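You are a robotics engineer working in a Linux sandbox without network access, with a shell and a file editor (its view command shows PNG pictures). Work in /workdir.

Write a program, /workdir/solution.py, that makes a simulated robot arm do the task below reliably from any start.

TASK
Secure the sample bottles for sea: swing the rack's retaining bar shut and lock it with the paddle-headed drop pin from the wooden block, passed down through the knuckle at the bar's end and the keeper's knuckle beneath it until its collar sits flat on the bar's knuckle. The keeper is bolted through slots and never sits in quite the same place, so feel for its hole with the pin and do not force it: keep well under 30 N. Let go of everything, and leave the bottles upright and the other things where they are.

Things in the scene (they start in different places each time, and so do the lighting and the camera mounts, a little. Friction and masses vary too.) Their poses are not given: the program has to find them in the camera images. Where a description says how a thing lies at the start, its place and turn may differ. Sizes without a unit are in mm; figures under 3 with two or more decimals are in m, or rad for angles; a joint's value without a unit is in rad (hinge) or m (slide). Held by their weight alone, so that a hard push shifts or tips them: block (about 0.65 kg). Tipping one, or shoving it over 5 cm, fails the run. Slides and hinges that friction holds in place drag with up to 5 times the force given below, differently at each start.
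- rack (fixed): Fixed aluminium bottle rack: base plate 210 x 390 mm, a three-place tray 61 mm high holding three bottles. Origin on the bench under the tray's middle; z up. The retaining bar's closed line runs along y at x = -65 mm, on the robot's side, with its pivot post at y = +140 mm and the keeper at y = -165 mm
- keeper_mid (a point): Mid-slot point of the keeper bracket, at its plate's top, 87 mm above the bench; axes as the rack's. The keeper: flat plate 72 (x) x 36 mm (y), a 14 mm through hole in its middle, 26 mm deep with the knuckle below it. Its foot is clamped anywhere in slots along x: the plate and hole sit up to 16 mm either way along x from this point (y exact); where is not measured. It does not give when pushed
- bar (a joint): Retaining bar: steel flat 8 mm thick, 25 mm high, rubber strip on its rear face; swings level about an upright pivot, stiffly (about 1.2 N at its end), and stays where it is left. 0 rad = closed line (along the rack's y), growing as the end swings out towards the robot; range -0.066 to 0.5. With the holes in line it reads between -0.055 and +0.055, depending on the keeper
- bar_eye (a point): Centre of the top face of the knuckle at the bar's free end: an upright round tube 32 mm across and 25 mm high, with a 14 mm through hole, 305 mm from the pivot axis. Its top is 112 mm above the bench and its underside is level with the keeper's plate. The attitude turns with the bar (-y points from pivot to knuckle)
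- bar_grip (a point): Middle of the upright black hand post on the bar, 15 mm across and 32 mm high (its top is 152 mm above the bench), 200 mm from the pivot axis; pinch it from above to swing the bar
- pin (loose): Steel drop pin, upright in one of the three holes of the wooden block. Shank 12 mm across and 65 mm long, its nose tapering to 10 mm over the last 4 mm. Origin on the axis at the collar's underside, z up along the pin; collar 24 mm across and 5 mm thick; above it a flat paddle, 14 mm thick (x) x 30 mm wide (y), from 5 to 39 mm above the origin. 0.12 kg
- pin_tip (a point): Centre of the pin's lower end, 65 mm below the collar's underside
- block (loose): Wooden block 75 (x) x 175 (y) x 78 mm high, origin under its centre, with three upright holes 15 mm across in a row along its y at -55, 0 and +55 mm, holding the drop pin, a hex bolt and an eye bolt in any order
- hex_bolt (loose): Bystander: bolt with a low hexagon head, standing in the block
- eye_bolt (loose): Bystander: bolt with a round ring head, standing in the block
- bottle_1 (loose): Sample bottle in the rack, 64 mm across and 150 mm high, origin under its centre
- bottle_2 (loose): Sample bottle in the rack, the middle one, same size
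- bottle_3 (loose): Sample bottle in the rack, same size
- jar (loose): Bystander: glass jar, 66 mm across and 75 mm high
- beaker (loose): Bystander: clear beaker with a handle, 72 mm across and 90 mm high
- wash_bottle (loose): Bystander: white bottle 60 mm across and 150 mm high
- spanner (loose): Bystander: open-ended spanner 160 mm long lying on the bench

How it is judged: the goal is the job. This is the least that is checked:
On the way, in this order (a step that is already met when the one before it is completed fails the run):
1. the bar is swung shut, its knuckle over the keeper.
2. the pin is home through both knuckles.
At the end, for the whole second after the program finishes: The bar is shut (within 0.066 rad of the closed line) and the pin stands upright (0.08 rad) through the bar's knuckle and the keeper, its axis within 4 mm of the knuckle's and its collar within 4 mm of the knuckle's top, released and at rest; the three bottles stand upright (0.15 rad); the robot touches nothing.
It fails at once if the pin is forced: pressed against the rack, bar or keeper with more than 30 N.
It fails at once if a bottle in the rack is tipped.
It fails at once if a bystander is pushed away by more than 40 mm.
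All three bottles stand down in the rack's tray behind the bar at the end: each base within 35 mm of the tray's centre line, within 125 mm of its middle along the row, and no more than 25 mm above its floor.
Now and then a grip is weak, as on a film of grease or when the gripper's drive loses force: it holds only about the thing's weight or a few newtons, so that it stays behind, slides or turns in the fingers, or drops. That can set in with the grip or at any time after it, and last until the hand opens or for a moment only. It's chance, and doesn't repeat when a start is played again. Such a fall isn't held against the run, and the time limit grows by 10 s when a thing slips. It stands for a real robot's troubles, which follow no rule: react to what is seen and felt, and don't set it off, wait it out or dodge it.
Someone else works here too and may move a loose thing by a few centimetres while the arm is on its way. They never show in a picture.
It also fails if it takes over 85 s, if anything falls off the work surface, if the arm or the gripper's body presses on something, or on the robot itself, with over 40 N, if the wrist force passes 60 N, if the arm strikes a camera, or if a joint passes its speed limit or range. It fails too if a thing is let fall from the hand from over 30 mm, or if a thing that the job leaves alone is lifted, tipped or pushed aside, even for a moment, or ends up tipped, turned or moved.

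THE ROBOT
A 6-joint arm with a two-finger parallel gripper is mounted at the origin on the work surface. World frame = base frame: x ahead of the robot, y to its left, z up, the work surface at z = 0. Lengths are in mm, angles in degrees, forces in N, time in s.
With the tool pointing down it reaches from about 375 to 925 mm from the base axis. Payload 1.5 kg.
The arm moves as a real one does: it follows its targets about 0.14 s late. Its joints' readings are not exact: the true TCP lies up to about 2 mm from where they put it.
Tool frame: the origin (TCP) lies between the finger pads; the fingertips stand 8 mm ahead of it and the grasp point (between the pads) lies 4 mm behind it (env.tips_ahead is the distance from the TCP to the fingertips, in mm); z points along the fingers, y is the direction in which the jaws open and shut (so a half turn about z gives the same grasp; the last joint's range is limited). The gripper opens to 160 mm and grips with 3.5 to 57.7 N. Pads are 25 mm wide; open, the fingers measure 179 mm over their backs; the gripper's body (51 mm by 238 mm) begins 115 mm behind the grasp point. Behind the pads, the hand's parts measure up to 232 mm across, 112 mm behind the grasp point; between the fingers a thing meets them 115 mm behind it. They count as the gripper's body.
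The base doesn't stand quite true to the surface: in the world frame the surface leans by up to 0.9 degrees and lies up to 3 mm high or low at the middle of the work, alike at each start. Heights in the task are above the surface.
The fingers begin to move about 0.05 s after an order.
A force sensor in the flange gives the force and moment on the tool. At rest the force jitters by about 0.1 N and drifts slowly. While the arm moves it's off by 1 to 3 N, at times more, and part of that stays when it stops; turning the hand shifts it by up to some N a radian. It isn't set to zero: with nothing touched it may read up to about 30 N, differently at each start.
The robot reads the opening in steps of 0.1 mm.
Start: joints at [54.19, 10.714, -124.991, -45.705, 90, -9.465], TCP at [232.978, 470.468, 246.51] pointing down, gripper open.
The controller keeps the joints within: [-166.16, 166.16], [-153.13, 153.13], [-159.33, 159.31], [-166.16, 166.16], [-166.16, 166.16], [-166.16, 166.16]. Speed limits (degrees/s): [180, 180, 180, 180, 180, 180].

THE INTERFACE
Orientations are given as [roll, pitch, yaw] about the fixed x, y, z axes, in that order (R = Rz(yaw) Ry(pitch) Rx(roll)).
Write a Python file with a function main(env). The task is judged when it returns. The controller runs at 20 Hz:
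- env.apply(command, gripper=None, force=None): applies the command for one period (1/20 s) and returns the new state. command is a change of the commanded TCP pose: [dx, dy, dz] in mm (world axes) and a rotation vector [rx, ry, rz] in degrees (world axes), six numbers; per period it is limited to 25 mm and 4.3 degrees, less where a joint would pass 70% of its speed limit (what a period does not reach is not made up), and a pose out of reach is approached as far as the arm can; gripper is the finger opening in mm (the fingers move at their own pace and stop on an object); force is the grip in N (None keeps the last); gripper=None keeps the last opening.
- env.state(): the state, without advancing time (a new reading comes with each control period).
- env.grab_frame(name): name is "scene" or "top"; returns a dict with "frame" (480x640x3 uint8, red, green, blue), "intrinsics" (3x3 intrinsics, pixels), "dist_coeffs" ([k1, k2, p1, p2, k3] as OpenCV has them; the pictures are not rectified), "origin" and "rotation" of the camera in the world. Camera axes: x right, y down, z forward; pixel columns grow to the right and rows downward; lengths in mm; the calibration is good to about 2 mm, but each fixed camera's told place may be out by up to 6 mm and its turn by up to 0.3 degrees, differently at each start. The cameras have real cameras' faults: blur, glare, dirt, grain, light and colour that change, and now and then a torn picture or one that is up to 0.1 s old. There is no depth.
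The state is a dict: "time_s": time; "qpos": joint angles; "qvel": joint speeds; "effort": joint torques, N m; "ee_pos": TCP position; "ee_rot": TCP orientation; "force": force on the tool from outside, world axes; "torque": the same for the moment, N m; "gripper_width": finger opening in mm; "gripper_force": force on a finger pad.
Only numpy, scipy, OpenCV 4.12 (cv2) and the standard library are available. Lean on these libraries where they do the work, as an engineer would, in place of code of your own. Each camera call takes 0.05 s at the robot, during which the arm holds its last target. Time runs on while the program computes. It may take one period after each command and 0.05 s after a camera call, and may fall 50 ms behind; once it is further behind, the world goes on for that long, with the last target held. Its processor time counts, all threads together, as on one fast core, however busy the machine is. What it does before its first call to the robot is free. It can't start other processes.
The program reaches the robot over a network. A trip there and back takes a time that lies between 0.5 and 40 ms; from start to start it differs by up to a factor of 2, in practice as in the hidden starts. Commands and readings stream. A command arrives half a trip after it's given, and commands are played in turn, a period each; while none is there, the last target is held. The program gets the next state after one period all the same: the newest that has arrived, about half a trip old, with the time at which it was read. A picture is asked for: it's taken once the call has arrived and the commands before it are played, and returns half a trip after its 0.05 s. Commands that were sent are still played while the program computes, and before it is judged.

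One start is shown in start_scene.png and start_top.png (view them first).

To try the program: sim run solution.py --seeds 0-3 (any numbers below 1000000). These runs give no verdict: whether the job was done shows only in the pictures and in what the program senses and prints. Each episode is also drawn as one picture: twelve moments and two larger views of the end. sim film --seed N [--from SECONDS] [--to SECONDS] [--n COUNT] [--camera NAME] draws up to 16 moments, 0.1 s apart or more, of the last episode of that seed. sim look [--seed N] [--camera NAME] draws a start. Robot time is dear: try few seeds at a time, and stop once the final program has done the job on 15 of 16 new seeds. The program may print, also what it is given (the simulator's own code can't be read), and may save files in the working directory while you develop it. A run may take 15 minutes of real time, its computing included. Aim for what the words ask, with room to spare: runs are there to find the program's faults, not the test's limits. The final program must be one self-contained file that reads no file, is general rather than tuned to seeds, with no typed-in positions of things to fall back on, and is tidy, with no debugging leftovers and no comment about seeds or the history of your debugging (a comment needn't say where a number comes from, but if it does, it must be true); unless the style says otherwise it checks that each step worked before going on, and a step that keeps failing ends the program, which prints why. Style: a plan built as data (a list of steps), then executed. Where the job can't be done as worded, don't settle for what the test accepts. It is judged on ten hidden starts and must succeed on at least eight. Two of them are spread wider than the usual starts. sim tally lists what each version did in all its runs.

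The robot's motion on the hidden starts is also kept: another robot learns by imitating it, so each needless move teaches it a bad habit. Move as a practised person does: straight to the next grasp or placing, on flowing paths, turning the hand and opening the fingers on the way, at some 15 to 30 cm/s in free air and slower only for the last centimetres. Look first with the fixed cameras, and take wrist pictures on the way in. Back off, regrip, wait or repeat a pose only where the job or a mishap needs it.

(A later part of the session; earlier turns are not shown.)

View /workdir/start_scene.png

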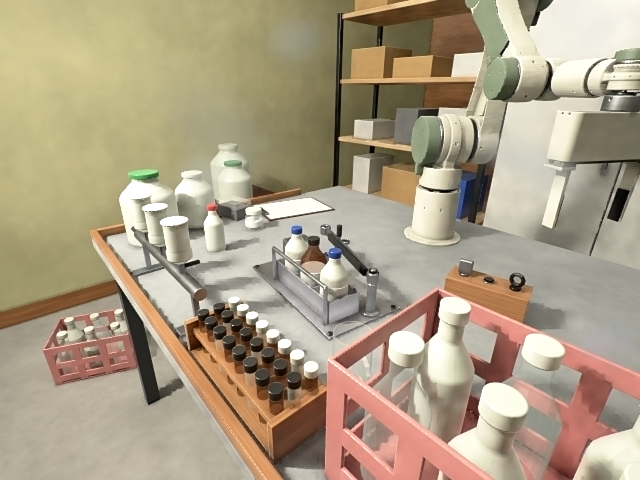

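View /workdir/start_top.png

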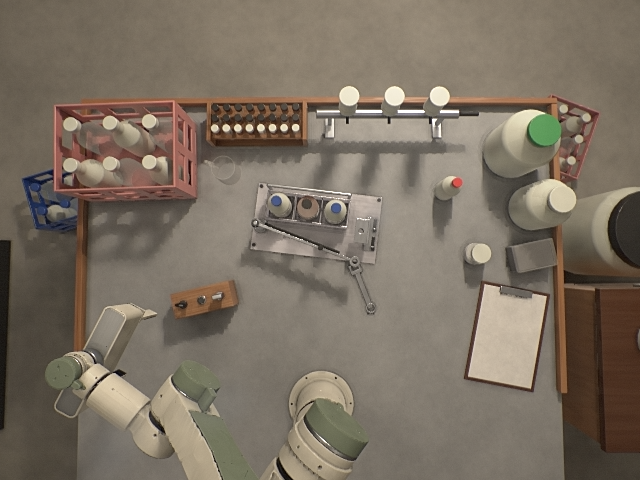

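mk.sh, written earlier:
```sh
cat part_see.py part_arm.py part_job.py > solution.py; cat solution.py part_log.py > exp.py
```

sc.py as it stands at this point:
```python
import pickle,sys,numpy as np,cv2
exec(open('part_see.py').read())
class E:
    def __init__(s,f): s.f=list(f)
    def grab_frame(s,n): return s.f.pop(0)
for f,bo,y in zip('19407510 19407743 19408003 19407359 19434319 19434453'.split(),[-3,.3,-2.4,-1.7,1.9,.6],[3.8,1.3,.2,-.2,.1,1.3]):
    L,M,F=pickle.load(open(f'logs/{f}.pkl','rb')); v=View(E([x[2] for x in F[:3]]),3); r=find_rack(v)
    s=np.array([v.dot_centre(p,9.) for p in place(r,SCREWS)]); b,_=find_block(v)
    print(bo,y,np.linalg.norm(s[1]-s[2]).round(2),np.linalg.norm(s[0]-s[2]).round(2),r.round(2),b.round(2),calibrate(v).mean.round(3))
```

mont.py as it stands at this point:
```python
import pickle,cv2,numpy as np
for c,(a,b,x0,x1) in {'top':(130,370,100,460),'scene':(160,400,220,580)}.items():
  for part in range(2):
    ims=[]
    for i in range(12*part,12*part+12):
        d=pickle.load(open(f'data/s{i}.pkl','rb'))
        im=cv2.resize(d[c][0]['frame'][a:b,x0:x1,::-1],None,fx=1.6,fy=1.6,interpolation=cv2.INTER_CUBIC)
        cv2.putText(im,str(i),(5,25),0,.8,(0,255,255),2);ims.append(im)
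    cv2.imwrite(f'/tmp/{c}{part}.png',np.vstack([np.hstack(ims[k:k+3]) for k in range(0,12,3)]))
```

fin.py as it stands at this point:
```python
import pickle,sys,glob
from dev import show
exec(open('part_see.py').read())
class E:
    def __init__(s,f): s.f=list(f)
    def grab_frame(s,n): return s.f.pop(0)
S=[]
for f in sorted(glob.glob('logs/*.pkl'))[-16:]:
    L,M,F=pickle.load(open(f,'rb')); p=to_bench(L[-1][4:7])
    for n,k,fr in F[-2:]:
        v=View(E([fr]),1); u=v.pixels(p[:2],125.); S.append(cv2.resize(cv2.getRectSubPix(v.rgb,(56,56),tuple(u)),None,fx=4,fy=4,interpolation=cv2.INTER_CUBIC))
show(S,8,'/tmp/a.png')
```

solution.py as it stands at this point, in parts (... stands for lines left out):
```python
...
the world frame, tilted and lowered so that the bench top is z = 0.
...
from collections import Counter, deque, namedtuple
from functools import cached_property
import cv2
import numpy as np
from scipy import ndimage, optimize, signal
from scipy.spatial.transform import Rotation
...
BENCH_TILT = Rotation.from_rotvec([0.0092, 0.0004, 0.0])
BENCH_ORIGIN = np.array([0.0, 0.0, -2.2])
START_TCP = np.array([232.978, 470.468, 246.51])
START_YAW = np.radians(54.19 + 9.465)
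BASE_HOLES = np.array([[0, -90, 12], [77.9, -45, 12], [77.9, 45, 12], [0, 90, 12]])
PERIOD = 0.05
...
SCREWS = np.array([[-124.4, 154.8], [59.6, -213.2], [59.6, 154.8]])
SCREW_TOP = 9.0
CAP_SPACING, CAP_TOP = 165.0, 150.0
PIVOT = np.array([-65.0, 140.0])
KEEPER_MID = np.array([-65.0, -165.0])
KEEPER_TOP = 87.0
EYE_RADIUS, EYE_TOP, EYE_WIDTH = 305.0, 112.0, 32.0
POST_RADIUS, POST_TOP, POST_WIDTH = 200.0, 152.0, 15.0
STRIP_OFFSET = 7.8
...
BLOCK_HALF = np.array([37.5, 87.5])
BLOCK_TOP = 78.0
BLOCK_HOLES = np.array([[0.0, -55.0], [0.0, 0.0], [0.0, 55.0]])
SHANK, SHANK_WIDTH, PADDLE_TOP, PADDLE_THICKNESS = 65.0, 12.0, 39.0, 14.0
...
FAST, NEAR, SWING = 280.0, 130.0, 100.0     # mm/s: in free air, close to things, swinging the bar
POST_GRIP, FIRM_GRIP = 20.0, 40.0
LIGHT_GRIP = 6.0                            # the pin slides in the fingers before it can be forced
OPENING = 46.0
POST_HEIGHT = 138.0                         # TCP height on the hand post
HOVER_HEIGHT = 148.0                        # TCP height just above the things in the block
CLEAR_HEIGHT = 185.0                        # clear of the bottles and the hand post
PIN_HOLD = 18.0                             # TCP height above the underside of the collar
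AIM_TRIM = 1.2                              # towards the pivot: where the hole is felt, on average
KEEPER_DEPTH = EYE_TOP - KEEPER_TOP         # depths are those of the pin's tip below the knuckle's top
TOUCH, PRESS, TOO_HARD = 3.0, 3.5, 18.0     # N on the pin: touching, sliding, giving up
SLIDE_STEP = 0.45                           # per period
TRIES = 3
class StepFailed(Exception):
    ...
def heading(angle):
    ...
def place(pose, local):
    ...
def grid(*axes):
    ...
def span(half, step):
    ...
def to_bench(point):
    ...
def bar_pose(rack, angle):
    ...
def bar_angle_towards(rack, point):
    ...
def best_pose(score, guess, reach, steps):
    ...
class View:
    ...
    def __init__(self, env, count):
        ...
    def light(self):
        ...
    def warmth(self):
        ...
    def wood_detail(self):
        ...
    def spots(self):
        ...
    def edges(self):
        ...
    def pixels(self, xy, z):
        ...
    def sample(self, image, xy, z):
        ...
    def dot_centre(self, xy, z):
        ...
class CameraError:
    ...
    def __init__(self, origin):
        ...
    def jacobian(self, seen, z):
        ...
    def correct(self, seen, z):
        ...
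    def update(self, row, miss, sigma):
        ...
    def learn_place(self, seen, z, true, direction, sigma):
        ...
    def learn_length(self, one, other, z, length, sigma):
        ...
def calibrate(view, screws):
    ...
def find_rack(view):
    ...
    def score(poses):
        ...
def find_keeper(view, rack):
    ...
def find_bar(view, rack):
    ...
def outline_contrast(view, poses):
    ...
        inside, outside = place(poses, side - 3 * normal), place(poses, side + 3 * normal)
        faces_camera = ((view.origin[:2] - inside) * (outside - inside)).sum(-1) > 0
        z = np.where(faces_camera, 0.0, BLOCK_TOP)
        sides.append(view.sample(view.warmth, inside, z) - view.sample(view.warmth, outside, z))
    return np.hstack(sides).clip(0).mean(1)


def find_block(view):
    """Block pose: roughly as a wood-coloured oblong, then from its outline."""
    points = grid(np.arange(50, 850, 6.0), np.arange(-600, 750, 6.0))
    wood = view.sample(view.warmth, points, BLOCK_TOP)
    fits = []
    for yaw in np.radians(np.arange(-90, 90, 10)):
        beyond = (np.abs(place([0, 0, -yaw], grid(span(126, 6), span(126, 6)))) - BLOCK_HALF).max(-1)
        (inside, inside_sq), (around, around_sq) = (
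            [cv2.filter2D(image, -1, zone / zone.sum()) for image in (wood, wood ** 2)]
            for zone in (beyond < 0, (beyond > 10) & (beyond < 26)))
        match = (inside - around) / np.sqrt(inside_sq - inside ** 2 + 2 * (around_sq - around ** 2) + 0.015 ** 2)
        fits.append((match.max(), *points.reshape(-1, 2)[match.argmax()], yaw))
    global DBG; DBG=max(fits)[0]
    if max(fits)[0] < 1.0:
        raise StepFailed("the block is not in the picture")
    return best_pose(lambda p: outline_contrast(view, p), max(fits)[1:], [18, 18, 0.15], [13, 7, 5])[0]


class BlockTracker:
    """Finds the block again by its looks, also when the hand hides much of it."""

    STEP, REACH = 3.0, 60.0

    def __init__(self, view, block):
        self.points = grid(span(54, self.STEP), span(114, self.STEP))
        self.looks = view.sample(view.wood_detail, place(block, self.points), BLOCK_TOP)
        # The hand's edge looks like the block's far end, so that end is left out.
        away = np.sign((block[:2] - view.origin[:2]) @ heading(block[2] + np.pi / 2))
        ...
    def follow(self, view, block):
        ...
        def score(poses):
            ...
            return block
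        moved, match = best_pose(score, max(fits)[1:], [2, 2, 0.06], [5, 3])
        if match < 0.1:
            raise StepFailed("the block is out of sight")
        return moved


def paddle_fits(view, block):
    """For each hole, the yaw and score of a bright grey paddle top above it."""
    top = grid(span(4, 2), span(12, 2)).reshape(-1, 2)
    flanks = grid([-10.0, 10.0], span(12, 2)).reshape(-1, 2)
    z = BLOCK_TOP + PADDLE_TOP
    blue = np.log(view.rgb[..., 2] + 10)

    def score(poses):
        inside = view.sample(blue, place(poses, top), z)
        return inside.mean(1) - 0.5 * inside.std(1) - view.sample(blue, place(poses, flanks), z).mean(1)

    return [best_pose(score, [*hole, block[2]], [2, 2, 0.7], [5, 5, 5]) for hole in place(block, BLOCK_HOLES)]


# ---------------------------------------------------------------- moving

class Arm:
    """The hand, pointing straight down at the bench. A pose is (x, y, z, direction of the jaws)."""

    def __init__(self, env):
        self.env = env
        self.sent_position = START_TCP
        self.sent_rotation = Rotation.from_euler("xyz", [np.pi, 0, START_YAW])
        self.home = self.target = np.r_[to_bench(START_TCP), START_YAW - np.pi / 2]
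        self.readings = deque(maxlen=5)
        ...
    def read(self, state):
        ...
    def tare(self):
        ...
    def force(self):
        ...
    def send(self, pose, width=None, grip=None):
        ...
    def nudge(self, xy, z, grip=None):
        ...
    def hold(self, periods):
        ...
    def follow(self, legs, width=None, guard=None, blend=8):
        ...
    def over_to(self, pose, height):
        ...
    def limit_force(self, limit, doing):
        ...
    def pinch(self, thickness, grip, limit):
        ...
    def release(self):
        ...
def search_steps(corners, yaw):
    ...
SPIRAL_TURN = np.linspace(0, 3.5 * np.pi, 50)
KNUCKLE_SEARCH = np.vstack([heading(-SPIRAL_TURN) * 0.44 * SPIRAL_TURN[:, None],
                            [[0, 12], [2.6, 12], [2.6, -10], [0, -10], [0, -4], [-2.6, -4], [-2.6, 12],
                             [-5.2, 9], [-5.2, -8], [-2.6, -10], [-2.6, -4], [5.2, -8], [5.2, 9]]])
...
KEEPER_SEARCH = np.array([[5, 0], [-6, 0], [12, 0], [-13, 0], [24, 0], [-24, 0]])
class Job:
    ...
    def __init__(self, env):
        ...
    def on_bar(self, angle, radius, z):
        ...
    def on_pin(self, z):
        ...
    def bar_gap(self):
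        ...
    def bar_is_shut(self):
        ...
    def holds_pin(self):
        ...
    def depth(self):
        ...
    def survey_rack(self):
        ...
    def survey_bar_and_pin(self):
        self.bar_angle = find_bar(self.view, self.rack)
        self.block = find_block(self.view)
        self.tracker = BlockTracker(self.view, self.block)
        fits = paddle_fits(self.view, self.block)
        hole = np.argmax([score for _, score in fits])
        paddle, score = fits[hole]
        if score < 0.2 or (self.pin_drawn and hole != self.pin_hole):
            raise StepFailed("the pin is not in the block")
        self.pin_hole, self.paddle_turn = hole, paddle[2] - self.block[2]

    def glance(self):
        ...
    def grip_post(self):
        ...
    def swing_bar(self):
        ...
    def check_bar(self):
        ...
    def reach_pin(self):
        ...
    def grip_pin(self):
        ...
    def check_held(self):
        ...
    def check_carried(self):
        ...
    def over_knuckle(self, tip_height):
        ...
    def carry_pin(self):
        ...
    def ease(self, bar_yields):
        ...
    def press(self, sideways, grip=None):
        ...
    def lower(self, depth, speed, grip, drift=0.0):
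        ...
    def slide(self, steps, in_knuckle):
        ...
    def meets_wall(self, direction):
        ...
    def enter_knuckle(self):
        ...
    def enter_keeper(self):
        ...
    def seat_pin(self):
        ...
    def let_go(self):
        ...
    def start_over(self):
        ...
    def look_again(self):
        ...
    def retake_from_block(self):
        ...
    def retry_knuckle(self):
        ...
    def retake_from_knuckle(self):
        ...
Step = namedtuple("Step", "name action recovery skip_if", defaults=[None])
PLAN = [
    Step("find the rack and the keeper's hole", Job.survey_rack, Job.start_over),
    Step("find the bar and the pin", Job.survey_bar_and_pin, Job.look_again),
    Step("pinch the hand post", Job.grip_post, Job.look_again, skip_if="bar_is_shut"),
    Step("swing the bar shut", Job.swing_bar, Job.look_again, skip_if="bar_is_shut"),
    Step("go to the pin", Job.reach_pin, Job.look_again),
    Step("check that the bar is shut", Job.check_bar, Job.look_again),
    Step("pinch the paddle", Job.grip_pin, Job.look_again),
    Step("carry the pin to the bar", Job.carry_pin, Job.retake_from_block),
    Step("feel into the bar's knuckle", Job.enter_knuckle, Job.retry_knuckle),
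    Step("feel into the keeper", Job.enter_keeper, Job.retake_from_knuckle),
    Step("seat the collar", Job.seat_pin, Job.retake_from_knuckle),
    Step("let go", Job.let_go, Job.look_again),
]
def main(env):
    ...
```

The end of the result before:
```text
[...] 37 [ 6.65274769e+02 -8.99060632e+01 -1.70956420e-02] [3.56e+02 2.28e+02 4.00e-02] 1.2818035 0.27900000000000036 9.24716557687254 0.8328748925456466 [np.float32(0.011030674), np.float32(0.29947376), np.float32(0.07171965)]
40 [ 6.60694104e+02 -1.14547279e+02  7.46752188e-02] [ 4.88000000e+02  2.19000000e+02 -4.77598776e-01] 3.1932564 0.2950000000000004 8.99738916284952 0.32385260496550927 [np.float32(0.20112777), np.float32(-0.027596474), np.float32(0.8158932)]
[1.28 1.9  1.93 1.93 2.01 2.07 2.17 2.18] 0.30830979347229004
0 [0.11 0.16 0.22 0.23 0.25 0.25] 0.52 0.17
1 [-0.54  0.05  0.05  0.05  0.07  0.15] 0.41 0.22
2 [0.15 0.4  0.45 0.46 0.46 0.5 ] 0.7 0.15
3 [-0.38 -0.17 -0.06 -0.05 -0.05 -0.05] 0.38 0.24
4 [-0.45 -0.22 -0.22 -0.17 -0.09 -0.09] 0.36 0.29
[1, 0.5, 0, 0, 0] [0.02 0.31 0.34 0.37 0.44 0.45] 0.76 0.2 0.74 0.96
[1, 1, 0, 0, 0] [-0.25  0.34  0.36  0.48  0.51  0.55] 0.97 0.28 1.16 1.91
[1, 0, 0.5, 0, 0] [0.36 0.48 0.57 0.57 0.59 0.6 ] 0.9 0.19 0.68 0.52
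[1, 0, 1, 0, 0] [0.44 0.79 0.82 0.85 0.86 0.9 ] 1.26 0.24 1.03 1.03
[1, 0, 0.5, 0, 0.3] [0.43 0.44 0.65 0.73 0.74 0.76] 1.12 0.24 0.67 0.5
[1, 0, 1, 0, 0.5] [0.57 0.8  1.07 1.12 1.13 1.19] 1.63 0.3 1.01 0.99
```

```bash
cd /workdir; python3 - <<'E'
s=open('part_see.py').read()
s=s.replace("    global DBG; DBG=max(fits)[0]\n    if max(fits)[0] < 1.0:","    if max(fits)[0] < 0.7:")
a=s.index("def paddle_fits")
s=s[:a]+'''def paddle_fits(view, block):
    """For each hole, the pose and score of a bright, grey paddle top above it."""
    top = grid(span(4, 2), span(12, 2)).reshape(-1, 2)
    flanks, beside = (grid([-x, x], span(12, 2)).reshape(-1, 2) for x in (10.0, 22.0))
    z = BLOCK_TOP + PADDLE_TOP
    blue = np.log(view.rgb[..., 2] + 10)
    bench = np.median(view.sample(view.warmth, place(block, grid([-60.0, 60.0], span(80, 5))), 0.0))

    def brightness(poses):
        inside = view.sample(blue, place(poses, top), z)
        return inside.mean(1) - 0.5 * inside.std(1) - view.sample(blue, place(poses, flanks), z).mean(1)

    fits = []
    for hole in place(block, BLOCK_HOLES):
        pose, bright = best_pose(brightness, [*hole, block[2]], [2, 2, 0.7], [5, 5, 5])
        wood = np.median(view.sample(view.warmth, place(pose, beside), z))
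        grey = (wood - np.quantile(view.sample(view.warmth, place(pose, top), z), 0.85)) / max(wood - bench, 0.02)
        fits.append((pose, bright + 0.7 * grey))
    return fits
'''
open('part_see.py','w').write(s)
s=open('part_job.py').read()
s=s.replace("if score < 0.2 or","if score < 0.5 or")
open('part_job.py','w').write(s)
E
sh mk.sh; cat > t8.py <<'E'
import pickle,glob,time
src=open('solution.py').read().replace("        fits.append((match.max(), *points.reshape","        RU.append(match[(points[...,0]>660)|(points[...,1]<60)|(points[...,1]>560)].max())\n        fits.append((match.max(), *points.reshape").replace("    if max(fits)[0] < 0.7","    BM.append((max(fits)[0],max(RU)));RU.clear()\n    if max(fits)[0] < 0.7")
RU=[];BM=[];exec(src)
class E:
    def __init__(s,f): s.f=list(f)
    def grab_frame(s,n): return s.f.pop(0)
Fs=[pickle.load(open(f,'rb')) for f in sorted(glob.glob('d2/*.pkl'))]+[pickle.load(open(f'data/s{i}.pkl','rb'))['top'] for i in range(24)]+[[x[2] for x in pickle.load(open(f,'rb'))[2][:3]] for f in sorted(glob.glob('logs/*.pkl'))[3:]]
P=[]
for F in Fs:
    v=View(E(F),3); find_rack(v); b=find_block(v); P.append(sorted(x[1] for x in paddle_fits(v,b)))
P=np.array(P);BM=np.array(BM);print(len(P),np.sort(P[:,2])[:4],np.sort(P[:,1])[-4:],np.sort(P[:,2]-P[:,1])[:4]);print(BM[np.argsort(BM[:,0]-BM[:,1])[:4]],BM[:,1].max())
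E
python3 t8.py
cat > f6.py <<'E'

_sw=Job.swing_bar
def _swing(j):
    _sw(j); j.block=j.block+[22,-25,0.1]
_c=[0]
_rd=Arm.read
def _read(a,st):
    _rd(a,st)
    e=a.env
    if e.step=='carry_pin' and e.n>6 and sum(m[1]=='carry_pin' for m in e.M)==1: a.pad_force=8
Arm.read=_read
PLAN=[s._replace(action=_swing) if s.name.startswith('swing') else s for s in PLAN]
E
cat > f7.py <<'E'

def FAULT(s,g):
    # the hand post escapes half way through the first swing; the pin is lost on the keeper
    if s.step=='swing_bar' and sum(m[1]=='swing_bar' for m in s.M)==1: return [45,g[1]]
    return g
E
for k in 6 7; do cat exp.py f$k.py > e$k.py; done; (sim run e6.py --seeds 25,26; sim run e7.py --seeds 27) 2>&1| grep -v 'drawn\|printed' | sed 's/peaks.*limit)://'
```

```text
96 [0.83012867 0.8534611  0.86061645 0.8698627 ] [0.39856124 0.4062908  0.4274013  0.4298722 ] [0.46952602 0.61197203 0.67592525 0.689638  ]
[[1.2818035 1.0539438]
 [1.9309154 1.1222459]
 [2.0703783 1.2298371]
 [1.9321765 1.0764941]] 1.2500885
seed 25: ran (23.67 s, 0.23 s of it while the program computed)
   {'wrist_N': 8.51, 'joint_speed': 0.24}
    logs/20635879.pkl
      BLOCK MOVED in reach_pin [-21.58  24.69  -0.12]
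    Could not carry the pin to the bar: the grip went weak.
      gap -0.6 | knuckle [-0.1 -0.1] | keeper [-0.6 -0. ] | seat 65.5 dlen 0.0
    The bar is shut and the pin is home.
seed 26: ran (23.18 s, 0.24 s of it while the program computed)
   {'wrist_N': 12.06, 'joint_speed': 0.24}
    logs/20635300.pkl
      BLOCK MOVED in reach_pin [-21.83  26.34  -0.09]
    Could not carry the pin to the bar: the grip went weak.
      gap 2.5 (slide d0.0 0.9s) | knuckle [0.  3.1] | keeper [3.3 3.1] | seat 64.7 dlen -0.6
    The bar is shut and the pin is home.
2 run
seed 27: ran (27.93 s, 0.4 s of it while the program computed)
   {'wrist_N': 12.63, 'joint_speed': 0.26}
    logs/20671091.pkl
    Could not check that the bar is shut: the bar stands 26 mm from the keeper's hole.
      gap -0.4 | knuckle [-0. -0.] (slide d25.8 0.3s) | keeper [-1.5  0.2] | seat 59.9 dlen 0.0
    The bar is shut and the pin is home.
1 run
```

```bash
cd /workdir; python3 - <<'E'
s=open('part_see.py').read()
a=s.index("def find_block"); b=s.index("class BlockTracker"); c=s.index("def paddle_fits")
s=s[:a]+s[c:]+'''

def find_block(view):
    """Block pose: a wood-coloured oblong, fitted by its outline. Between close rivals the paddle decides."""
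    points = grid(np.arange(50, 850, 6.0), np.arange(-600, 750, 6.0))
    wood = view.sample(view.warmth, points, BLOCK_TOP)
    yaws, matches = np.radians(np.arange(-90, 90, 10)), []
    for yaw in yaws:
        beyond = (np.abs(place([0, 0, -yaw], grid(span(126, 6), span(126, 6)))) - BLOCK_HALF).max(-1)
        (inside, inside_sq), (around, around_sq) = (
            [cv2.filter2D(image, -1, zone / zone.sum()) for image in (wood, wood ** 2)]
            for zone in (beyond < 0, (beyond > 10) & (beyond < 26)))
        matches.append((inside - around) / np.sqrt(inside_sq - inside ** 2 + 2 * (around_sq - around ** 2) + 2e-4))
    match, yaw = np.max(matches, axis=0), yaws[np.argmax(matches, axis=0)]
    peaks = (match == ndimage.maximum_filter(match, 25)) & (match > max(0.7, 0.7 * match.max()))
    if not peaks.any():
        raise StepFailed("the block is not in the picture")
    blocks = [best_pose(lambda p: outline_contrast(view, p), guess, [18, 18, 0.15], [13, 7, 5])[0]
              for guess in np.c_[points[peaks], yaw[peaks]]]
    return max(blocks, key=lambda block: max(score for _, score in paddle_fits(view, block)))


'''+s[b:c].rstrip()+"\n"
open('part_see.py','w').write(s)
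E
sh mk.sh; cat > t9.py <<'E'
import pickle,glob,time
exec(open('solution.py').read())
class E:
    def __init__(s,f): s.f=list(f)
    def grab_frame(s,n): return s.f.pop(0)
Fs=[pickle.load(open(f,'rb')) for f in sorted(glob.glob('d2/*.pkl'))]+[pickle.load(open(f'data/s{i}.pkl','rb'))['top'] for i in range(24)]+[[x[2] for x in pickle.load(open(f,'rb'))[2][:3]] for f in sorted(glob.glob('logs/*.pkl'))[3:15]]
B=[]
for F in Fs:
    t=time.time();v=View(E(F),3); find_rack(v); b=find_block(v); B.append([*b,max(x[1] for x in paddle_fits(v,b)),time.time()-t])
print(len(B),np.min(B,0).round(2),np.max(B,0).round(2))
E
python3 t9.py; awk 'length>120' solution.py; cat solution.py
```

```text
96 [ 3.2480e+02  1.7772e+02 -8.5000e-01  8.3000e-01  2.5000e-01] [5.780e+02 4.338e+02 7.400e-01 2.100e+00 3.800e-01]
"""Swing the bottle rack's retaining bar shut and lock it with the drop pin.

The top camera finds the rack, the bar, the keeper's hole and the pin. Its pose
is corrected from the bolt holes in the robot's own base and from where the hand
holds the bar. The last millimetres are felt with the pin.

Lengths are in mm, angles in rad, forces in N. All poses are in the bench frame:
the world frame, tilted and lowered so that the bench top is z = 0.
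"""
from collections import Counter, deque, namedtuple
from functools import cached_property

import cv2
import numpy as np
from scipy import ndimage, optimize, signal
from scipy.spatial.transform import Rotation

# The cell. The bench's lean and height were measured by touching it with the fingertips.
BENCH_TILT = Rotation.from_rotvec([0.0092, 0.0004, 0.0])
BENCH_ORIGIN = np.array([0.0, 0.0, -2.2])
START_TCP = np.array([232.978, 470.468, 246.51])
START_YAW = np.radians(54.19 + 9.465)
BASE_HOLES = np.array([[0, -90, 12], [77.9, -45, 12], [77.9, 45, 12], [0, 90, 12]])
PERIOD = 0.05

# The rack, in its own frame. The screws are the three that the keeper never hides.
SCREWS = np.array([[-124.4, 154.8], [59.6, -213.2], [59.6, 154.8]])
SCREW_TOP = 9.0
CAP_SPACING, CAP_TOP = 165.0, 150.0
PIVOT = np.array([-65.0, 140.0])
KEEPER_MID = np.array([-65.0, -165.0])
KEEPER_TOP = 87.0
EYE_RADIUS, EYE_TOP, EYE_WIDTH = 305.0, 112.0, 32.0
POST_RADIUS, POST_TOP, POST_WIDTH = 200.0, 152.0, 15.0
STRIP_OFFSET = 7.8

# The block and the pin.
BLOCK_HALF = np.array([37.5, 87.5])
BLOCK_TOP = 78.0
BLOCK_HOLES = np.array([[0.0, -55.0], [0.0, 0.0], [0.0, 55.0]])
SHANK, SHANK_WIDTH, PADDLE_TOP, PADDLE_THICKNESS = 65.0, 12.0, 39.0, 14.0

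# How the job is done.
FAST, NEAR, SWING = 280.0, 130.0, 100.0     # mm/s: in free air, close to things, swinging the bar
POST_GRIP, FIRM_GRIP = 20.0, 40.0
LIGHT_GRIP = 6.0                            # the pin slides in the fingers before it can be forced
OPENING = 46.0
POST_HEIGHT = 138.0                         # TCP height on the hand post
HOVER_HEIGHT = 148.0                        # TCP height just above the things in the block
CLEAR_HEIGHT = 185.0                        # clear of the bottles and the hand post
PIN_HOLD = 18.0                             # TCP height above the underside of the collar
AIM_TRIM = 1.2                              # towards the pivot: where the hole is felt, on average
KEEPER_DEPTH = EYE_TOP - KEEPER_TOP         # depths are those of the pin's tip below the knuckle's top
TOUCH, PRESS, TOO_HARD = 3.0, 3.5, 18.0     # N on the pin: touching, sliding, giving up
SLIDE_STEP = 0.45                           # per period
TRIES = 3


class StepFailed(Exception):
    """A step did not have its effect; the message says why."""


# ---------------------------------------------------------------- geometry

def heading(angle):
    return np.stack([np.cos(angle), np.sin(angle)], -1)


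def place(pose, local):
    """Points given in the frame `pose` = (x, y, yaw), in the bench frame. Both broadcast."""
    pose, local = np.asarray(pose, float), np.asarray(local, float)
    return (pose[..., :2] + local[..., :1] * heading(pose[..., 2])
            + local[..., 1:] * heading(pose[..., 2] + np.pi / 2))


def grid(*axes):
    return np.stack(np.meshgrid(*axes, indexing="ij"), -1)


def span(half, step):
    return np.arange(-half, half + step / 2, step)


def to_bench(point):
    return BENCH_TILT.inv().apply(np.asarray(point) - BENCH_ORIGIN)


def bar_pose(rack, angle):
    """Frame at the pivot: -y runs along the bar, +x is the way it shuts."""
    angle = np.asarray(angle, float)
    return np.stack(np.broadcast_arrays(*place(rack, PIVOT), rack[2] - angle), -1)


def bar_angle_towards(rack, point):
    dx, dy = place([0, 0, -rack[2]], point - place(rack, PIVOT))
    return np.arctan2(-dx, -dy)


def best_pose(score, guess, reach, steps):
    """The (x, y, yaw) near `guess` that scores highest, by ever finer grid searches."""
    pose, reach = np.array(guess, float), np.array(reach, float)
    for count in steps:
        poses = pose + grid(*[np.linspace(-r, r, count) if r else [0.0] for r in reach]).reshape(-1, 1, 3)
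        scores = score(poses)
        pose, reach = poses[scores.argmax(), 0], reach * 2.4 / (count - 1)
    return pose, scores.max()


# ---------------------------------------------------------------- seeing

class View:
    """The median of a few top pictures, sampled at points of the bench frame."""

    def __init__(self, env, count):
        shots = [env.grab_frame("top") for _ in range(count)]
        frames = [shot["frame"] for shot in shots]
        for done in range(count // 2 + 1):
            for i in range(count - 1 - done):
                frames[i:i + 2] = cv2.min(*frames[i:i + 2]), cv2.max(*frames[i:i + 2])
        self.rgb = frames[count // 2].astype(np.float32)
        self.intrinsics = np.array(shots[0]["intrinsics"])
        self.distortion = shots[0]["dist_coeffs"]
        self.origin = to_bench(shots[0]["origin"])
        self.axes = (BENCH_TILT.inv() * Rotation.from_euler("xyz", shots[0]["rotation"], degrees=True)).as_matrix()

    @cached_property
    def light(self):
        return np.log(cv2.transform(self.rgb, np.ones((1, 3)) / 3) + 10)

    @cached_property
    def warmth(self):
        """High on wood, low on the blue caps, whatever the brightness."""
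        red, green, blue = cv2.split(cv2.GaussianBlur(self.rgb, (0, 0), 0.6))
        return (red - blue) / (red + green + blue + 30)

    @cached_property
    def wood_detail(self):
        return self.warmth - cv2.GaussianBlur(self.warmth, (0, 0), 2.5)

    @cached_property
    def spots(self):
        """High on small dark dots."""
        return cv2.GaussianBlur(self.light, (0, 0), 2.0) - cv2.GaussianBlur(self.light, (0, 0), 0.9)

    @cached_property
    def edges(self):
        return np.sqrt(np.hypot(*np.gradient(cv2.GaussianBlur(self.light, (0, 0), 0.5))))

    def pixels(self, xy, z):
        ray = (xy - self.origin[:2]) @ self.axes[:2] + np.multiply.outer(z - self.origin[2], self.axes[2])
        x, y = ray[..., 0] / ray[..., 2], ray[..., 1] / ray[..., 2]
        k1, k2, p1, p2, k3 = self.distortion
        r2 = x * x + y * y
        gain = 1 + r2 * (k1 + r2 * (k2 + r2 * k3))
        bent = np.stack([x * gain + 2 * p1 * x * y + p2 * (r2 + 2 * x * x),
                         y * gain + 2 * p2 * x * y + p1 * (r2 + 2 * y * y)], -1)
        return bent * np.diag(self.intrinsics)[:2] + self.intrinsics[:2, 2]

    def sample(self, image, xy, z):
        uv = self.pixels(xy, z)
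        return ndimage.map_coordinates(image, [uv[..., 1], uv[..., 0]], order=1, mode="nearest")

    def dot_centre(self, xy, z):
        """Centroid of the dark dot next to `xy`."""
        for _ in range(3):
            points = (xy + grid(span(6, 1), span(6, 1))).reshape(-1, 2)
            value = self.sample(self.spots, points, z)
            xy = np.average(points, axis=0, weights=np.maximum(value - value.max() / 3, 1e-9))
        return xy


class CameraError:
    """Kalman estimate of the error in the top camera's told place and turn."""

    def __init__(self, origin):
        self.origin = origin
        self.mean = np.zeros(6)
        self.cov = np.diag([3.0] * 3 + [np.radians(0.12)] * 3) ** 2

    def jacobian(self, seen, z):
        ray = np.r_[seen, z] - self.origin
        return np.c_[np.eye(2), -ray[:2] / ray[2]] @ np.c_[np.eye(3), np.cross(ray, np.eye(3))]

    def correct(self, seen, z):
        return seen + self.jacobian(seen, z) @ self.mean

    def update(self, row, miss, sigma):
        gain = self.cov @ row / (row @ self.cov @ row + sigma ** 2)
        self.mean = self.mean + gain * miss
        self.cov = self.cov - np.outer(gain, row @ self.cov)

    def learn_place(self, seen, z, true, direction, sigma):
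        """What is seen at `seen` lies at `true`, as far as `direction` goes."""
        self.update(direction @ self.jacobian(seen, z), direction @ (true - self.correct(seen, z)), sigma)

    def learn_length(self, one, other, z, length, sigma):
        """What is seen at `one` and at `other` lies `length` apart."""
        line = self.correct(one, z) - self.correct(other, z)
        row = line / np.linalg.norm(line) @ (self.jacobian(one, z) - self.jacobian(other, z))
        if abs(length - np.linalg.norm(line)) < 0.01 * length:
            self.update(row, length - np.linalg.norm(line), sigma)


def calibrate(view, screws):
    """The camera's error, from the bolt holes in the robot's base and the spacing of the rack's screws."""
    holes = to_bench(BASE_HOLES)
    z = holes[:, 2].mean()
    pose, _ = best_pose(lambda p: view.sample(view.spots, place(p, holes[:, :2]), z).mean(1),
                        [0, 0, 0], [16, 16, 0], [33])
    error = CameraError(view.origin)
    for hole in holes:
        seen = view.dot_centre(place(pose, hole[:2]), hole[2])
        if np.linalg.norm(seen - place(pose, hole[:2])) < 2.0:
            for direction in np.eye(2):
                error.learn_place(seen, hole[2], hole[:2], direction, 0.8)
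    for i in (0, 1):
        error.learn_length(screws[i], screws[2], SCREW_TOP, np.linalg.norm(SCREWS[i] - SCREWS[2]), 0.4)
    return error


def find_rack(view):
    """Rack pose and its screws as seen: roughly from the two blue caps, then from the screws."""
    points = grid(np.arange(300, 900, 4.0), np.arange(-550, 450, 4.0))
    red, green, blue = (view.sample(view.rgb[..., i], points, CAP_TOP) for i in range(3))
    blueness = (blue - (red + green) / 2) / (red + green + blue + 30)
    blueness = ndimage.gaussian_filter(blueness, 2) - ndimage.gaussian_filter(
        np.maximum(blueness, np.median(blueness)), 6)
    peaks = blueness == ndimage.maximum_filter(blueness, 9)
    caps = points[peaks][np.argsort(-blueness[peaks])[:5]]
    pairs = [(a, b) for a in caps for b in caps
             if b[1] - a[1] > abs(b[0] - a[0]) and abs(np.linalg.norm(b - a) - CAP_SPACING) < 25]

    def score(poses):
        return np.sqrt(view.sample(view.spots, place(poses, SCREWS), SCREW_TOP).clip(0)).mean(1)

    fits = [best_pose(score, [*(a + b) / 2, np.arctan2(a[0] - b[0], b[1] - a[1])], [18, 18, 0.12], [31, 7])
            for a, b in pairs]
    pose, quality = max(fits, key=lambda fit: fit[1], default=(None, 0))
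    if quality < 0.3:
        raise StepFailed("the rack is not in the picture")
    screws = np.array([view.dot_centre(xy, SCREW_TOP) for xy in place(pose, SCREWS)])
    return optimize.least_squares(lambda p: (place(p, SCREWS) - screws).ravel(), pose).x, screws


def find_keeper(view, rack):
    """Centre of the keeper's hole: a round edge in a plain plate."""
    ring = heading(np.arange(32) * np.pi / 16)
    centres = (KEEPER_MID + grid(span(19, 0.25), span(1, 0.5))).reshape(-1, 1, 2)
    rim, plate = (view.sample(view.edges, place(rack, centres + r * ring), KEEPER_TOP).mean(1) for r in (7, 13))
    return place(rack, [centres[(rim - plate).argmax(), 0, 0], KEEPER_MID[1]])


def find_bar(view, rack):
    """The bar's angle, from the black rubber strip along it."""
    angles = np.arange(-0.09, 0.54, 0.001)
    poses = bar_pose(rack, angles)[:, None]
    along = -np.r_[np.arange(60, 185, 5.0), np.arange(220, 250, 3.0)]
    front, strip, back = (view.sample(view.light, place(poses, grid([STRIP_OFFSET + side], along)[0]), EYE_TOP - 1)
                          for side in (-7, 0, 7))
    darkness = ndimage.gaussian_filter1d((np.minimum(front, back) - strip).mean(1), 3)
    if darkness.max() < 0.12:
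        raise StepFailed("the bar is not in the picture")
    return angles[darkness.argmax()]


def outline_contrast(view, poses):
    """How much more wood-coloured it is just inside the block's outline than just outside."""
    sides = []
    for normal in np.array([[1, 0], [-1, 0], [0, 1], [0, -1]]):
        along = normal[::-1] * BLOCK_HALF
        side = normal * BLOCK_HALF + np.linspace(-0.85, 0.85, int(np.abs(along).max() / 6))[:, None] * along
        inside, outside = place(poses, side - 3 * normal), place(poses, side + 3 * normal)
        faces_camera = ((view.origin[:2] - inside) * (outside - inside)).sum(-1) > 0
        z = np.where(faces_camera, 0.0, BLOCK_TOP)
        sides.append(view.sample(view.warmth, inside, z) - view.sample(view.warmth, outside, z))
    return np.hstack(sides).clip(0).mean(1)


def paddle_fits(view, block):
    """For each hole, the pose and score of a bright, grey paddle top above it."""
    top = grid(span(4, 2), span(12, 2)).reshape(-1, 2)
    flanks, beside = (grid([-x, x], span(12, 2)).reshape(-1, 2) for x in (10.0, 22.0))
    z = BLOCK_TOP + PADDLE_TOP
    blue = np.log(view.rgb[..., 2] + 10)
    bench = np.median(view.sample(view.warmth, place(block, grid([-60.0, 60.0], span(80, 5))), 0.0))

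    def brightness(poses):
        inside = view.sample(blue, place(poses, top), z)
        return inside.mean(1) - 0.5 * inside.std(1) - view.sample(blue, place(poses, flanks), z).mean(1)

    fits = []
    for hole in place(block, BLOCK_HOLES):
        pose, bright = best_pose(brightness, [*hole, block[2]], [2, 2, 0.7], [5, 5, 5])
        wood = np.median(view.sample(view.warmth, place(pose, beside), z))
        grey = (wood - np.quantile(view.sample(view.warmth, place(pose, top), z), 0.85)) / max(wood - bench, 0.02)
        fits.append((pose, bright + 0.7 * grey))
    return fits


def find_block(view):
    """Block pose: a wood-coloured oblong, fitted by its outline. Between close rivals the paddle decides."""
    points = grid(np.arange(50, 850, 6.0), np.arange(-600, 750, 6.0))
    wood = view.sample(view.warmth, points, BLOCK_TOP)
    yaws, matches = np.radians(np.arange(-90, 90, 10)), []
    for yaw in yaws:
        beyond = (np.abs(place([0, 0, -yaw], grid(span(126, 6), span(126, 6)))) - BLOCK_HALF).max(-1)
        (inside, inside_sq), (around, around_sq) = (
            [cv2.filter2D(image, -1, zone / zone.sum()) for image in (wood, wood ** 2)]
            for zone in (beyond < 0, (beyond > 10) & (beyond < 26)))
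        matches.append((inside - around) / np.sqrt(inside_sq - inside ** 2 + 2 * (around_sq - around ** 2) + 2e-4))
    match, yaw = np.max(matches, axis=0), yaws[np.argmax(matches, axis=0)]
    peaks = (match == ndimage.maximum_filter(match, 25)) & (match > max(0.7, 0.7 * match.max()))
    if not peaks.any():
        raise StepFailed("the block is not in the picture")
    blocks = [best_pose(lambda p: outline_contrast(view, p), guess, [18, 18, 0.15], [13, 7, 5])[0]
              for guess in np.c_[points[peaks], yaw[peaks]]]
    return max(blocks, key=lambda block: max(score for _, score in paddle_fits(view, block)))


class BlockTracker:
    """Finds the block again by its looks, also when the hand hides much of it."""

    STEP, REACH = 3.0, 60.0

    def __init__(self, view, block):
        self.points = grid(span(54, self.STEP), span(114, self.STEP))
        self.looks = view.sample(view.wood_detail, place(block, self.points), BLOCK_TOP)
< truncated lines 329-451 >
...tack([[0, 0], corners]))
    distance = np.r_[0, np.cumsum(np.linalg.norm(np.diff(corners, axis=0), axis=1))]
    marks = np.arange(0, distance[-1], SLIDE_STEP)
    return iter(np.diff([np.interp(marks, distance, axis) for axis in corners.T]).T)


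# Over the knuckle: a small spiral, then strokes along the bar, which is the way the pin can turn in the
# fingers. The strokes go towards the pivot first, because the other way the tip can slide off the rim.
SPIRAL_TURN = np.linspace(0, 3.5 * np.pi, 50)
KNUCKLE_SEARCH = np.vstack([heading(-SPIRAL_TURN) * 0.44 * SPIRAL_TURN[:, None],
                            [[0, 12], [2.6, 12], [2.6, -10], [0, -10], [0, -4], [-2.6, -4], [-2.6, 12],
                             [-5.2, 9], [-5.2, -8], [-2.6, -10], [-2.6, -4], [5.2, -8], [5.2, 9]]])
# On the keeper: to and fro, taking the bar along.
KEEPER_SEARCH = np.array([[5, 0], [-6, 0], [12, 0], [-13, 0], [24, 0], [-24, 0]])


class Job:
    """The steps of the plan, their recoveries, and what has been found out so far."""

    def __init__(self, env):
        self.env = env
        self.arm = Arm(env)
        self.view = None
        self.post_left_at = None
        self.pin_drawn = False

    # Where things are

    def on_bar(self, angle, radius, z):
        """Hand pose over the bar at `radius` from the pivot, jaws across it."""
        bar = bar_pose(self.rack, angle)
        return np.r_[self.camera.correct(place(bar, [0, -radius]), EYE_TOP), z, bar[2]]

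    def on_pin(self, z):
        """Hand pose over the pin in the block, jaws across the paddle."""
        xy = self.camera.correct(place(self.block, BLOCK_HOLES[self.pin_hole]), BLOCK_TOP)
        return np.r_[xy, z, (self.block[2] + self.paddle_turn + 1.45) % np.pi - 1.45]

    @property
    def bar_gap(self):
        """How far the bar's knuckle has yet to go to stand over the keeper's hole."""
        return (self.bar_angle - self.shut_angle) * EYE_RADIUS

    @property
    def bar_is_shut(self):
        return abs(self.bar_gap) < 7.0

    @property
    def holds_pin(self):
        return abs(self.arm.width - PADDLE_THICKNESS) < 3.0

    @property
    def depth(self):
        return EYE_TOP + self.pin_length - self.arm.position[2]

    # Looking

    def survey_rack(self):
        self.view = View(self.env, 3)
        self.rack, screws = find_rack(self.view)
        self.camera = calibrate(self.view, screws)
        self.shut_angle = bar_angle_towards(self.rack, find_keeper(self.view, self.rack))

    def survey_bar_and_pin(self):
        self.bar_angle = find_bar(self.view, self.rack)
        self.block = find_block(self.view)
        self.tracker = BlockTracker(self.view, self.block)
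        fits = paddle_fits(self.view, self.block)
        hole = np.argmax([score for _, score in fits])
        paddle, score = fits[hole]
        if score < 0.5 or (self.pin_drawn and hole != self.pin_hole):
            raise StepFailed("the pin is not in the block")
        self.pin_hole, self.paddle_turn = hole, paddle[2] - self.block[2]

    def glance(self):
        """One picture, to notice if the block has been moved; a better look if so."""
        self.view = View(self.env, 1)
        if self.tracker.follow(self.view, self.block) is not self.block:
            self.view = View(self.env, 3)
            self.block = self.tracker.follow(self.view, self.block)

    # The bar

    def grip_post(self):
        arm = self.arm
        above, on = (self.on_bar(self.bar_angle, POST_RADIUS, z) for z in (CLEAR_HEIGHT + 15, POST_HEIGHT))
        arm.follow(arm.over_to(above, CLEAR_HEIGHT) + [(on, NEAR)], width=OPENING - 6)
        arm.tare()
        if not arm.pinch(POST_WIDTH, POST_GRIP, 25):
            raise StepFailed("the hand post is not between the fingers")

    def swing_bar(self):
        arm = self.arm
        angles = np.linspace(self.bar_angle, self.shut_angle, 8)[1:]
        arm.follow([(self.on_bar(angle, POST_RADIUS, POST_HEIGHT), SWING) for angle in angles],
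                   guard=lambda: arm.limit_force(30, "swinging the bar"))
        self.glance()
        arm.hold(1)
        self.post_left_at = arm.position[:2] if abs(arm.width - POST_WIDTH) < 1.5 else None
        arm.release()

    def check_bar(self):
        """See where the bar was left. The hand knew where it left the post, which corrects the camera."""
        self.bar_angle = find_bar(self.view, self.rack)
        bar = bar_pose(self.rack, self.bar_angle)
        left_at, self.post_left_at = self.post_left_at, None
        if not self.bar_is_shut:
            raise StepFailed(f"the bar stands {self.bar_gap:.0f} mm from the keeper's hole")
        if left_at is not None:
            self.camera.learn_place(place(bar, [0, -POST_RADIUS]), EYE_TOP, left_at, heading(bar[2]), 0.5)

    # Fetching the pin

    def reach_pin(self):
        arm = self.arm
        arm.follow(arm.over_to(self.on_pin(CLEAR_HEIGHT + 10), CLEAR_HEIGHT + 10) + [(self.on_pin(HOVER_HEIGHT), NEAR)],
                   width=OPENING, blend=7)
        self.glance()

    def grip_pin(self):
        arm = self.arm
        grasp = self.on_pin(BLOCK_TOP + PIN_HOLD)
        if np.linalg.norm(grasp[:2] - arm.target[:2]) > 4:
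            arm.follow([(self.on_pin(HOVER_HEIGHT), NEAR)])
        arm.tare()
        arm.follow([(grasp, 100.0)], guard=lambda: arm.limit_force(10, "reaching for the pin"), blend=6)
        if not arm.pinch(PADDLE_THICKNESS, FIRM_GRIP, 12):
            raise StepFailed("the paddle is not between the fingers")
        self.pin_aside = (grasp[:2] - arm.position[:2]) @ heading(grasp[3] + np.pi / 2)
        self.pin_length = arm.position[2] - BLOCK_TOP + SHANK

    def check_held(self):
        if not self.holds_pin:
            raise StepFailed("the pin slipped from the fingers")

    def check_carried(self):
        """A grip that goes weak can still be mended while the pin is in its hole."""
        self.check_held()
        if self.arm.pad_force < FIRM_GRIP / 2 and self.arm.target[2] < BLOCK_TOP + self.pin_length - 8:
            raise StepFailed("the grip went weak")

    def over_knuckle(self, tip_height):
        return self.on_bar(self.bar_angle, EYE_RADIUS + self.pin_aside - AIM_TRIM, tip_height + self.pin_length)

    def carry_pin(self):
        """Draw the pin and carry it over, stopping short by as much as it could have slid down in the fingers."""
        arm = self.arm
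        self.pin_drawn = True
        above = self.over_knuckle(CLEAR_HEIGHT)
        arm.follow([(arm.target + [0, 0, SHANK, 0], NEAR)] + arm.over_to(above, above[2])
                   + [(self.over_knuckle(EYE_TOP + 26), NEAR)], guard=self.check_carried)

    # Feeling the pin home

    def ease(self, bar_yields):
        """A small step away from the sideways force on the pin, leaving out the way the bar should yield."""
        force = self.arm.force[:2]
        if bar_yields:
            along = heading(self.arm.target[3] + np.pi / 2)
            force = (force @ along) * along
        size = max(np.linalg.norm(force), 1.0)
        return force / size * min(0.05 * (size - 1.0), 0.4)

    def press(self, sideways, grip=None):
        """One period of resting the tip lightly on what is beneath it."""
        arm = self.arm
        arm.nudge(sideways, np.clip(0.06 * (arm.force[2] - PRESS), -0.25, 0.5), grip)
        self.check_held()
        arm.limit_force(TOO_HARD, "feeling for the hole")

    def lower(self, depth, speed, grip, drift=0.0):
        """Lower the tip to `depth`, moving `drift` sideways each period; false if it comes to rest first."""
        arm = self.arm
        while EYE_TOP + self.pin_length - arm.target[2] < depth:
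            ease = self.ease(7 < self.depth < KEEPER_DEPTH + 4) if self.depth > 0 else np.zeros(2)
            arm.nudge(drift + ease, -speed * PERIOD, grip)
            self.check_held()
            if arm.force[2] > TOUCH + 0.25 * np.linalg.norm(arm.force[:2]):
                met_at = self.depth
                arm.nudge([0, 0], arm.position[2] - 0.7 - arm.target[2])
                arm.hold(2)
                if self.depth < met_at + 0.7:
                    return False
        return True

    def slide(self, steps, in_knuckle):
        """Slide the tip lightly along `steps` until it sinks."""
        arm = self.arm
        levels = deque([self.depth], maxlen=15)
        for step in steps:
            self.press(step + self.ease(True) if in_knuckle else step, FIRM_GRIP)
            levels.append(self.depth)
            if self.depth > np.median(levels) + 0.5:
                arm.nudge(arm.position[:2] - arm.target[:2], 0)
                return
        raise StepFailed("the pin found no hole")

    def meets_wall(self, direction):
        """Whether a short move that way is stopped."""
        arm = self.arm
        start = arm.target
        for _ in range(16):
            arm.nudge(0.4 * direction, 0)
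            met = arm.force[:2] @ direction < -3.0
            if met:
                break
        arm.send(start)
        return met

    def enter_knuckle(self):
        steps = search_steps(KNUCKLE_SEARCH, self.arm.target[3])
        self.arm.tare()
        free = self.lower(-4, 25, FIRM_GRIP)
        if free:
            self.arm.tare()
        while not (free and self.lower(10, 15, FIRM_GRIP)):
            if self.depth < 2.5:
                self.pin_length -= self.depth
            self.slide(steps, in_knuckle=False)
            free = True
        outwards = heading(self.arm.target[3] - np.pi / 2)
        beyond = (self.arm.target - self.over_knuckle(0))[:2] @ outwards
        if beyond > 5 and not self.meets_wall(outwards):
            self.pin_aside += beyond - (EYE_WIDTH + SHANK_WIDTH) / 2
            raise StepFailed("the pin slid off the outside of the knuckle")

    def enter_keeper(self):
        """Take the bar over what is left of its way while going down, then feel for the keeper's hole."""
        yaw = self.arm.target[3]
        play = np.clip((self.arm.target - self.over_knuckle(0))[:2] @ heading(yaw), -1.5, 1.5)
        lag = np.sign(self.bar_gap) if abs(self.bar_gap) > 1 else 0.0
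        way = self.bar_gap + lag - play
        steps = search_steps(KEEPER_SEARCH * (1 if way > 0 else -1), yaw)
        self.bar_angle = self.shut_angle
        periods, speed = 9, 16
        free = self.lower(10 + periods * speed * PERIOD, speed, FIRM_GRIP, way / periods * heading(yaw))
        free = free and self.lower(KEEPER_DEPTH - 3, 30, LIGHT_GRIP)
        while not (free and self.lower(KEEPER_DEPTH + 11, 17, LIGHT_GRIP)):
            self.slide(steps, in_knuckle=True)
            free = True

    def seat_pin(self):
        """Lower until the collar lands. In the light grip the pin may creep down, so that comes a little early."""
        if self.lower(SHANK - 3, 40, LIGHT_GRIP) and self.lower(SHANK + 12, 9, LIGHT_GRIP):
            raise StepFailed("the collar met nothing")
        if self.depth < SHANK - 9:
            raise StepFailed(f"the pin stops {SHANK - self.depth:.0f} mm early")

    def let_go(self):
        arm = self.arm
        arm.release()
        arm.follow([(arm.target + [0, 0, 60, 0], 1.5 * NEAR)])
        arm.hold(2)

    # Recoveries. Each returns the step to go on from.

    def start_over(self):
        return Job.survey_rack

    def look_again(self):
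        """Let go, clear the camera's view and take new pictures."""
        arm = self.arm
        arm.release()
        arm.follow(arm.over_to(arm.home, CLEAR_HEIGHT + 15))
        self.view = View(self.env, 3)
        return Job.survey_bar_and_pin

    def retake_from_block(self):
        arm = self.arm
        grasp = self.on_pin(BLOCK_TOP + PIN_HOLD)
        if np.linalg.norm(arm.position - grasp[:3]) > SHANK - 3:
            return self.look_again()
        if self.holds_pin:
            arm.send(arm.target, grip=LIGHT_GRIP)
            arm.follow([(grasp, 60.0)], guard=lambda: arm.limit_force(25, "putting the pin back"))
        arm.release()
        arm.hold(3)
        return Job.grip_pin

    def retry_knuckle(self):
        if not self.holds_pin:
            return self.retake_from_knuckle()
        arm = self.arm
        arm.follow([(arm.target + [0, 0, max(self.depth, 0) + 12, 0], 60.0), (self.over_knuckle(EYE_TOP + 12), 60.0)])
        return Job.enter_knuckle

    def retake_from_knuckle(self):
        """Let the pin stand, on the keeper or at home, and feel for its paddle at those two heights."""
        arm = self.arm
        depths = [SHANK, KEEPER_DEPTH] if self.depth > KEEPER_DEPTH + 10 else [KEEPER_DEPTH, SHANK]
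        if self.depth < 5:
            arm.follow([(self.over_knuckle(EYE_TOP + 5), 60.0)])
        self.pin_length = SHANK + PIN_HOLD
        for depth in depths:
            arm.send(arm.target, OPENING, POST_GRIP)
            arm.release()
            arm.hold(4)
            arm.tare()
            arm.follow([(np.r_[arm.target[:2], EYE_TOP + self.pin_length - depth, arm.target[3]], 60.0)],
                       guard=lambda: arm.limit_force(10, "reaching for the pin"))
            if arm.pinch(PADDLE_THICKNESS, POST_GRIP, 25):
                return Job.enter_keeper
        return self.look_again()


Step = namedtuple("Step", "name action recovery skip_if", defaults=[None])

PLAN = [
    Step("find the rack and the keeper's hole", Job.survey_rack, Job.start_over),
    Step("find the bar and the pin", Job.survey_bar_and_pin, Job.look_again),
    Step("pinch the hand post", Job.grip_post, Job.look_again, skip_if="bar_is_shut"),
    Step("swing the bar shut", Job.swing_bar, Job.look_again, skip_if="bar_is_shut"),
    Step("go to the pin", Job.reach_pin, Job.look_again),
    Step("check that the bar is shut", Job.check_bar, Job.look_again),
    Step("pinch the paddle", Job.grip_pin, Job.look_again),
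    Step("carry the pin to the bar", Job.carry_pin, Job.retake_from_block),
    Step("feel into the bar's knuckle", Job.enter_knuckle, Job.retry_knuckle),
    Step("feel into the keeper", Job.enter_keeper, Job.retake_from_knuckle),
    Step("seat the collar", Job.seat_pin, Job.retake_from_knuckle),
    Step("let go", Job.let_go, Job.look_again),
]


def main(env):
    job = Job(env)
    actions = [step.action for step in PLAN]
    failures = Counter()
    index = 0
    while index < len(PLAN):
        step = PLAN[index]
        try:
            if not (step.skip_if and getattr(job, step.skip_if)):
                step.action(job)
            index += 1
        except StepFailed as failure:
            print(f"Could not {step.name}: {failure}.")
            failures[step.name] += 1
            try:
                if failures[step.name] >= TRIES:
                    raise StepFailed(f"{TRIES} tries at this step have failed")
                index = actions.index(step.recovery(job))
            except StepFailed as reason:
                print(f"Giving up: {reason}.")
                return
    print("The bar is shut and the pin is home.")
```

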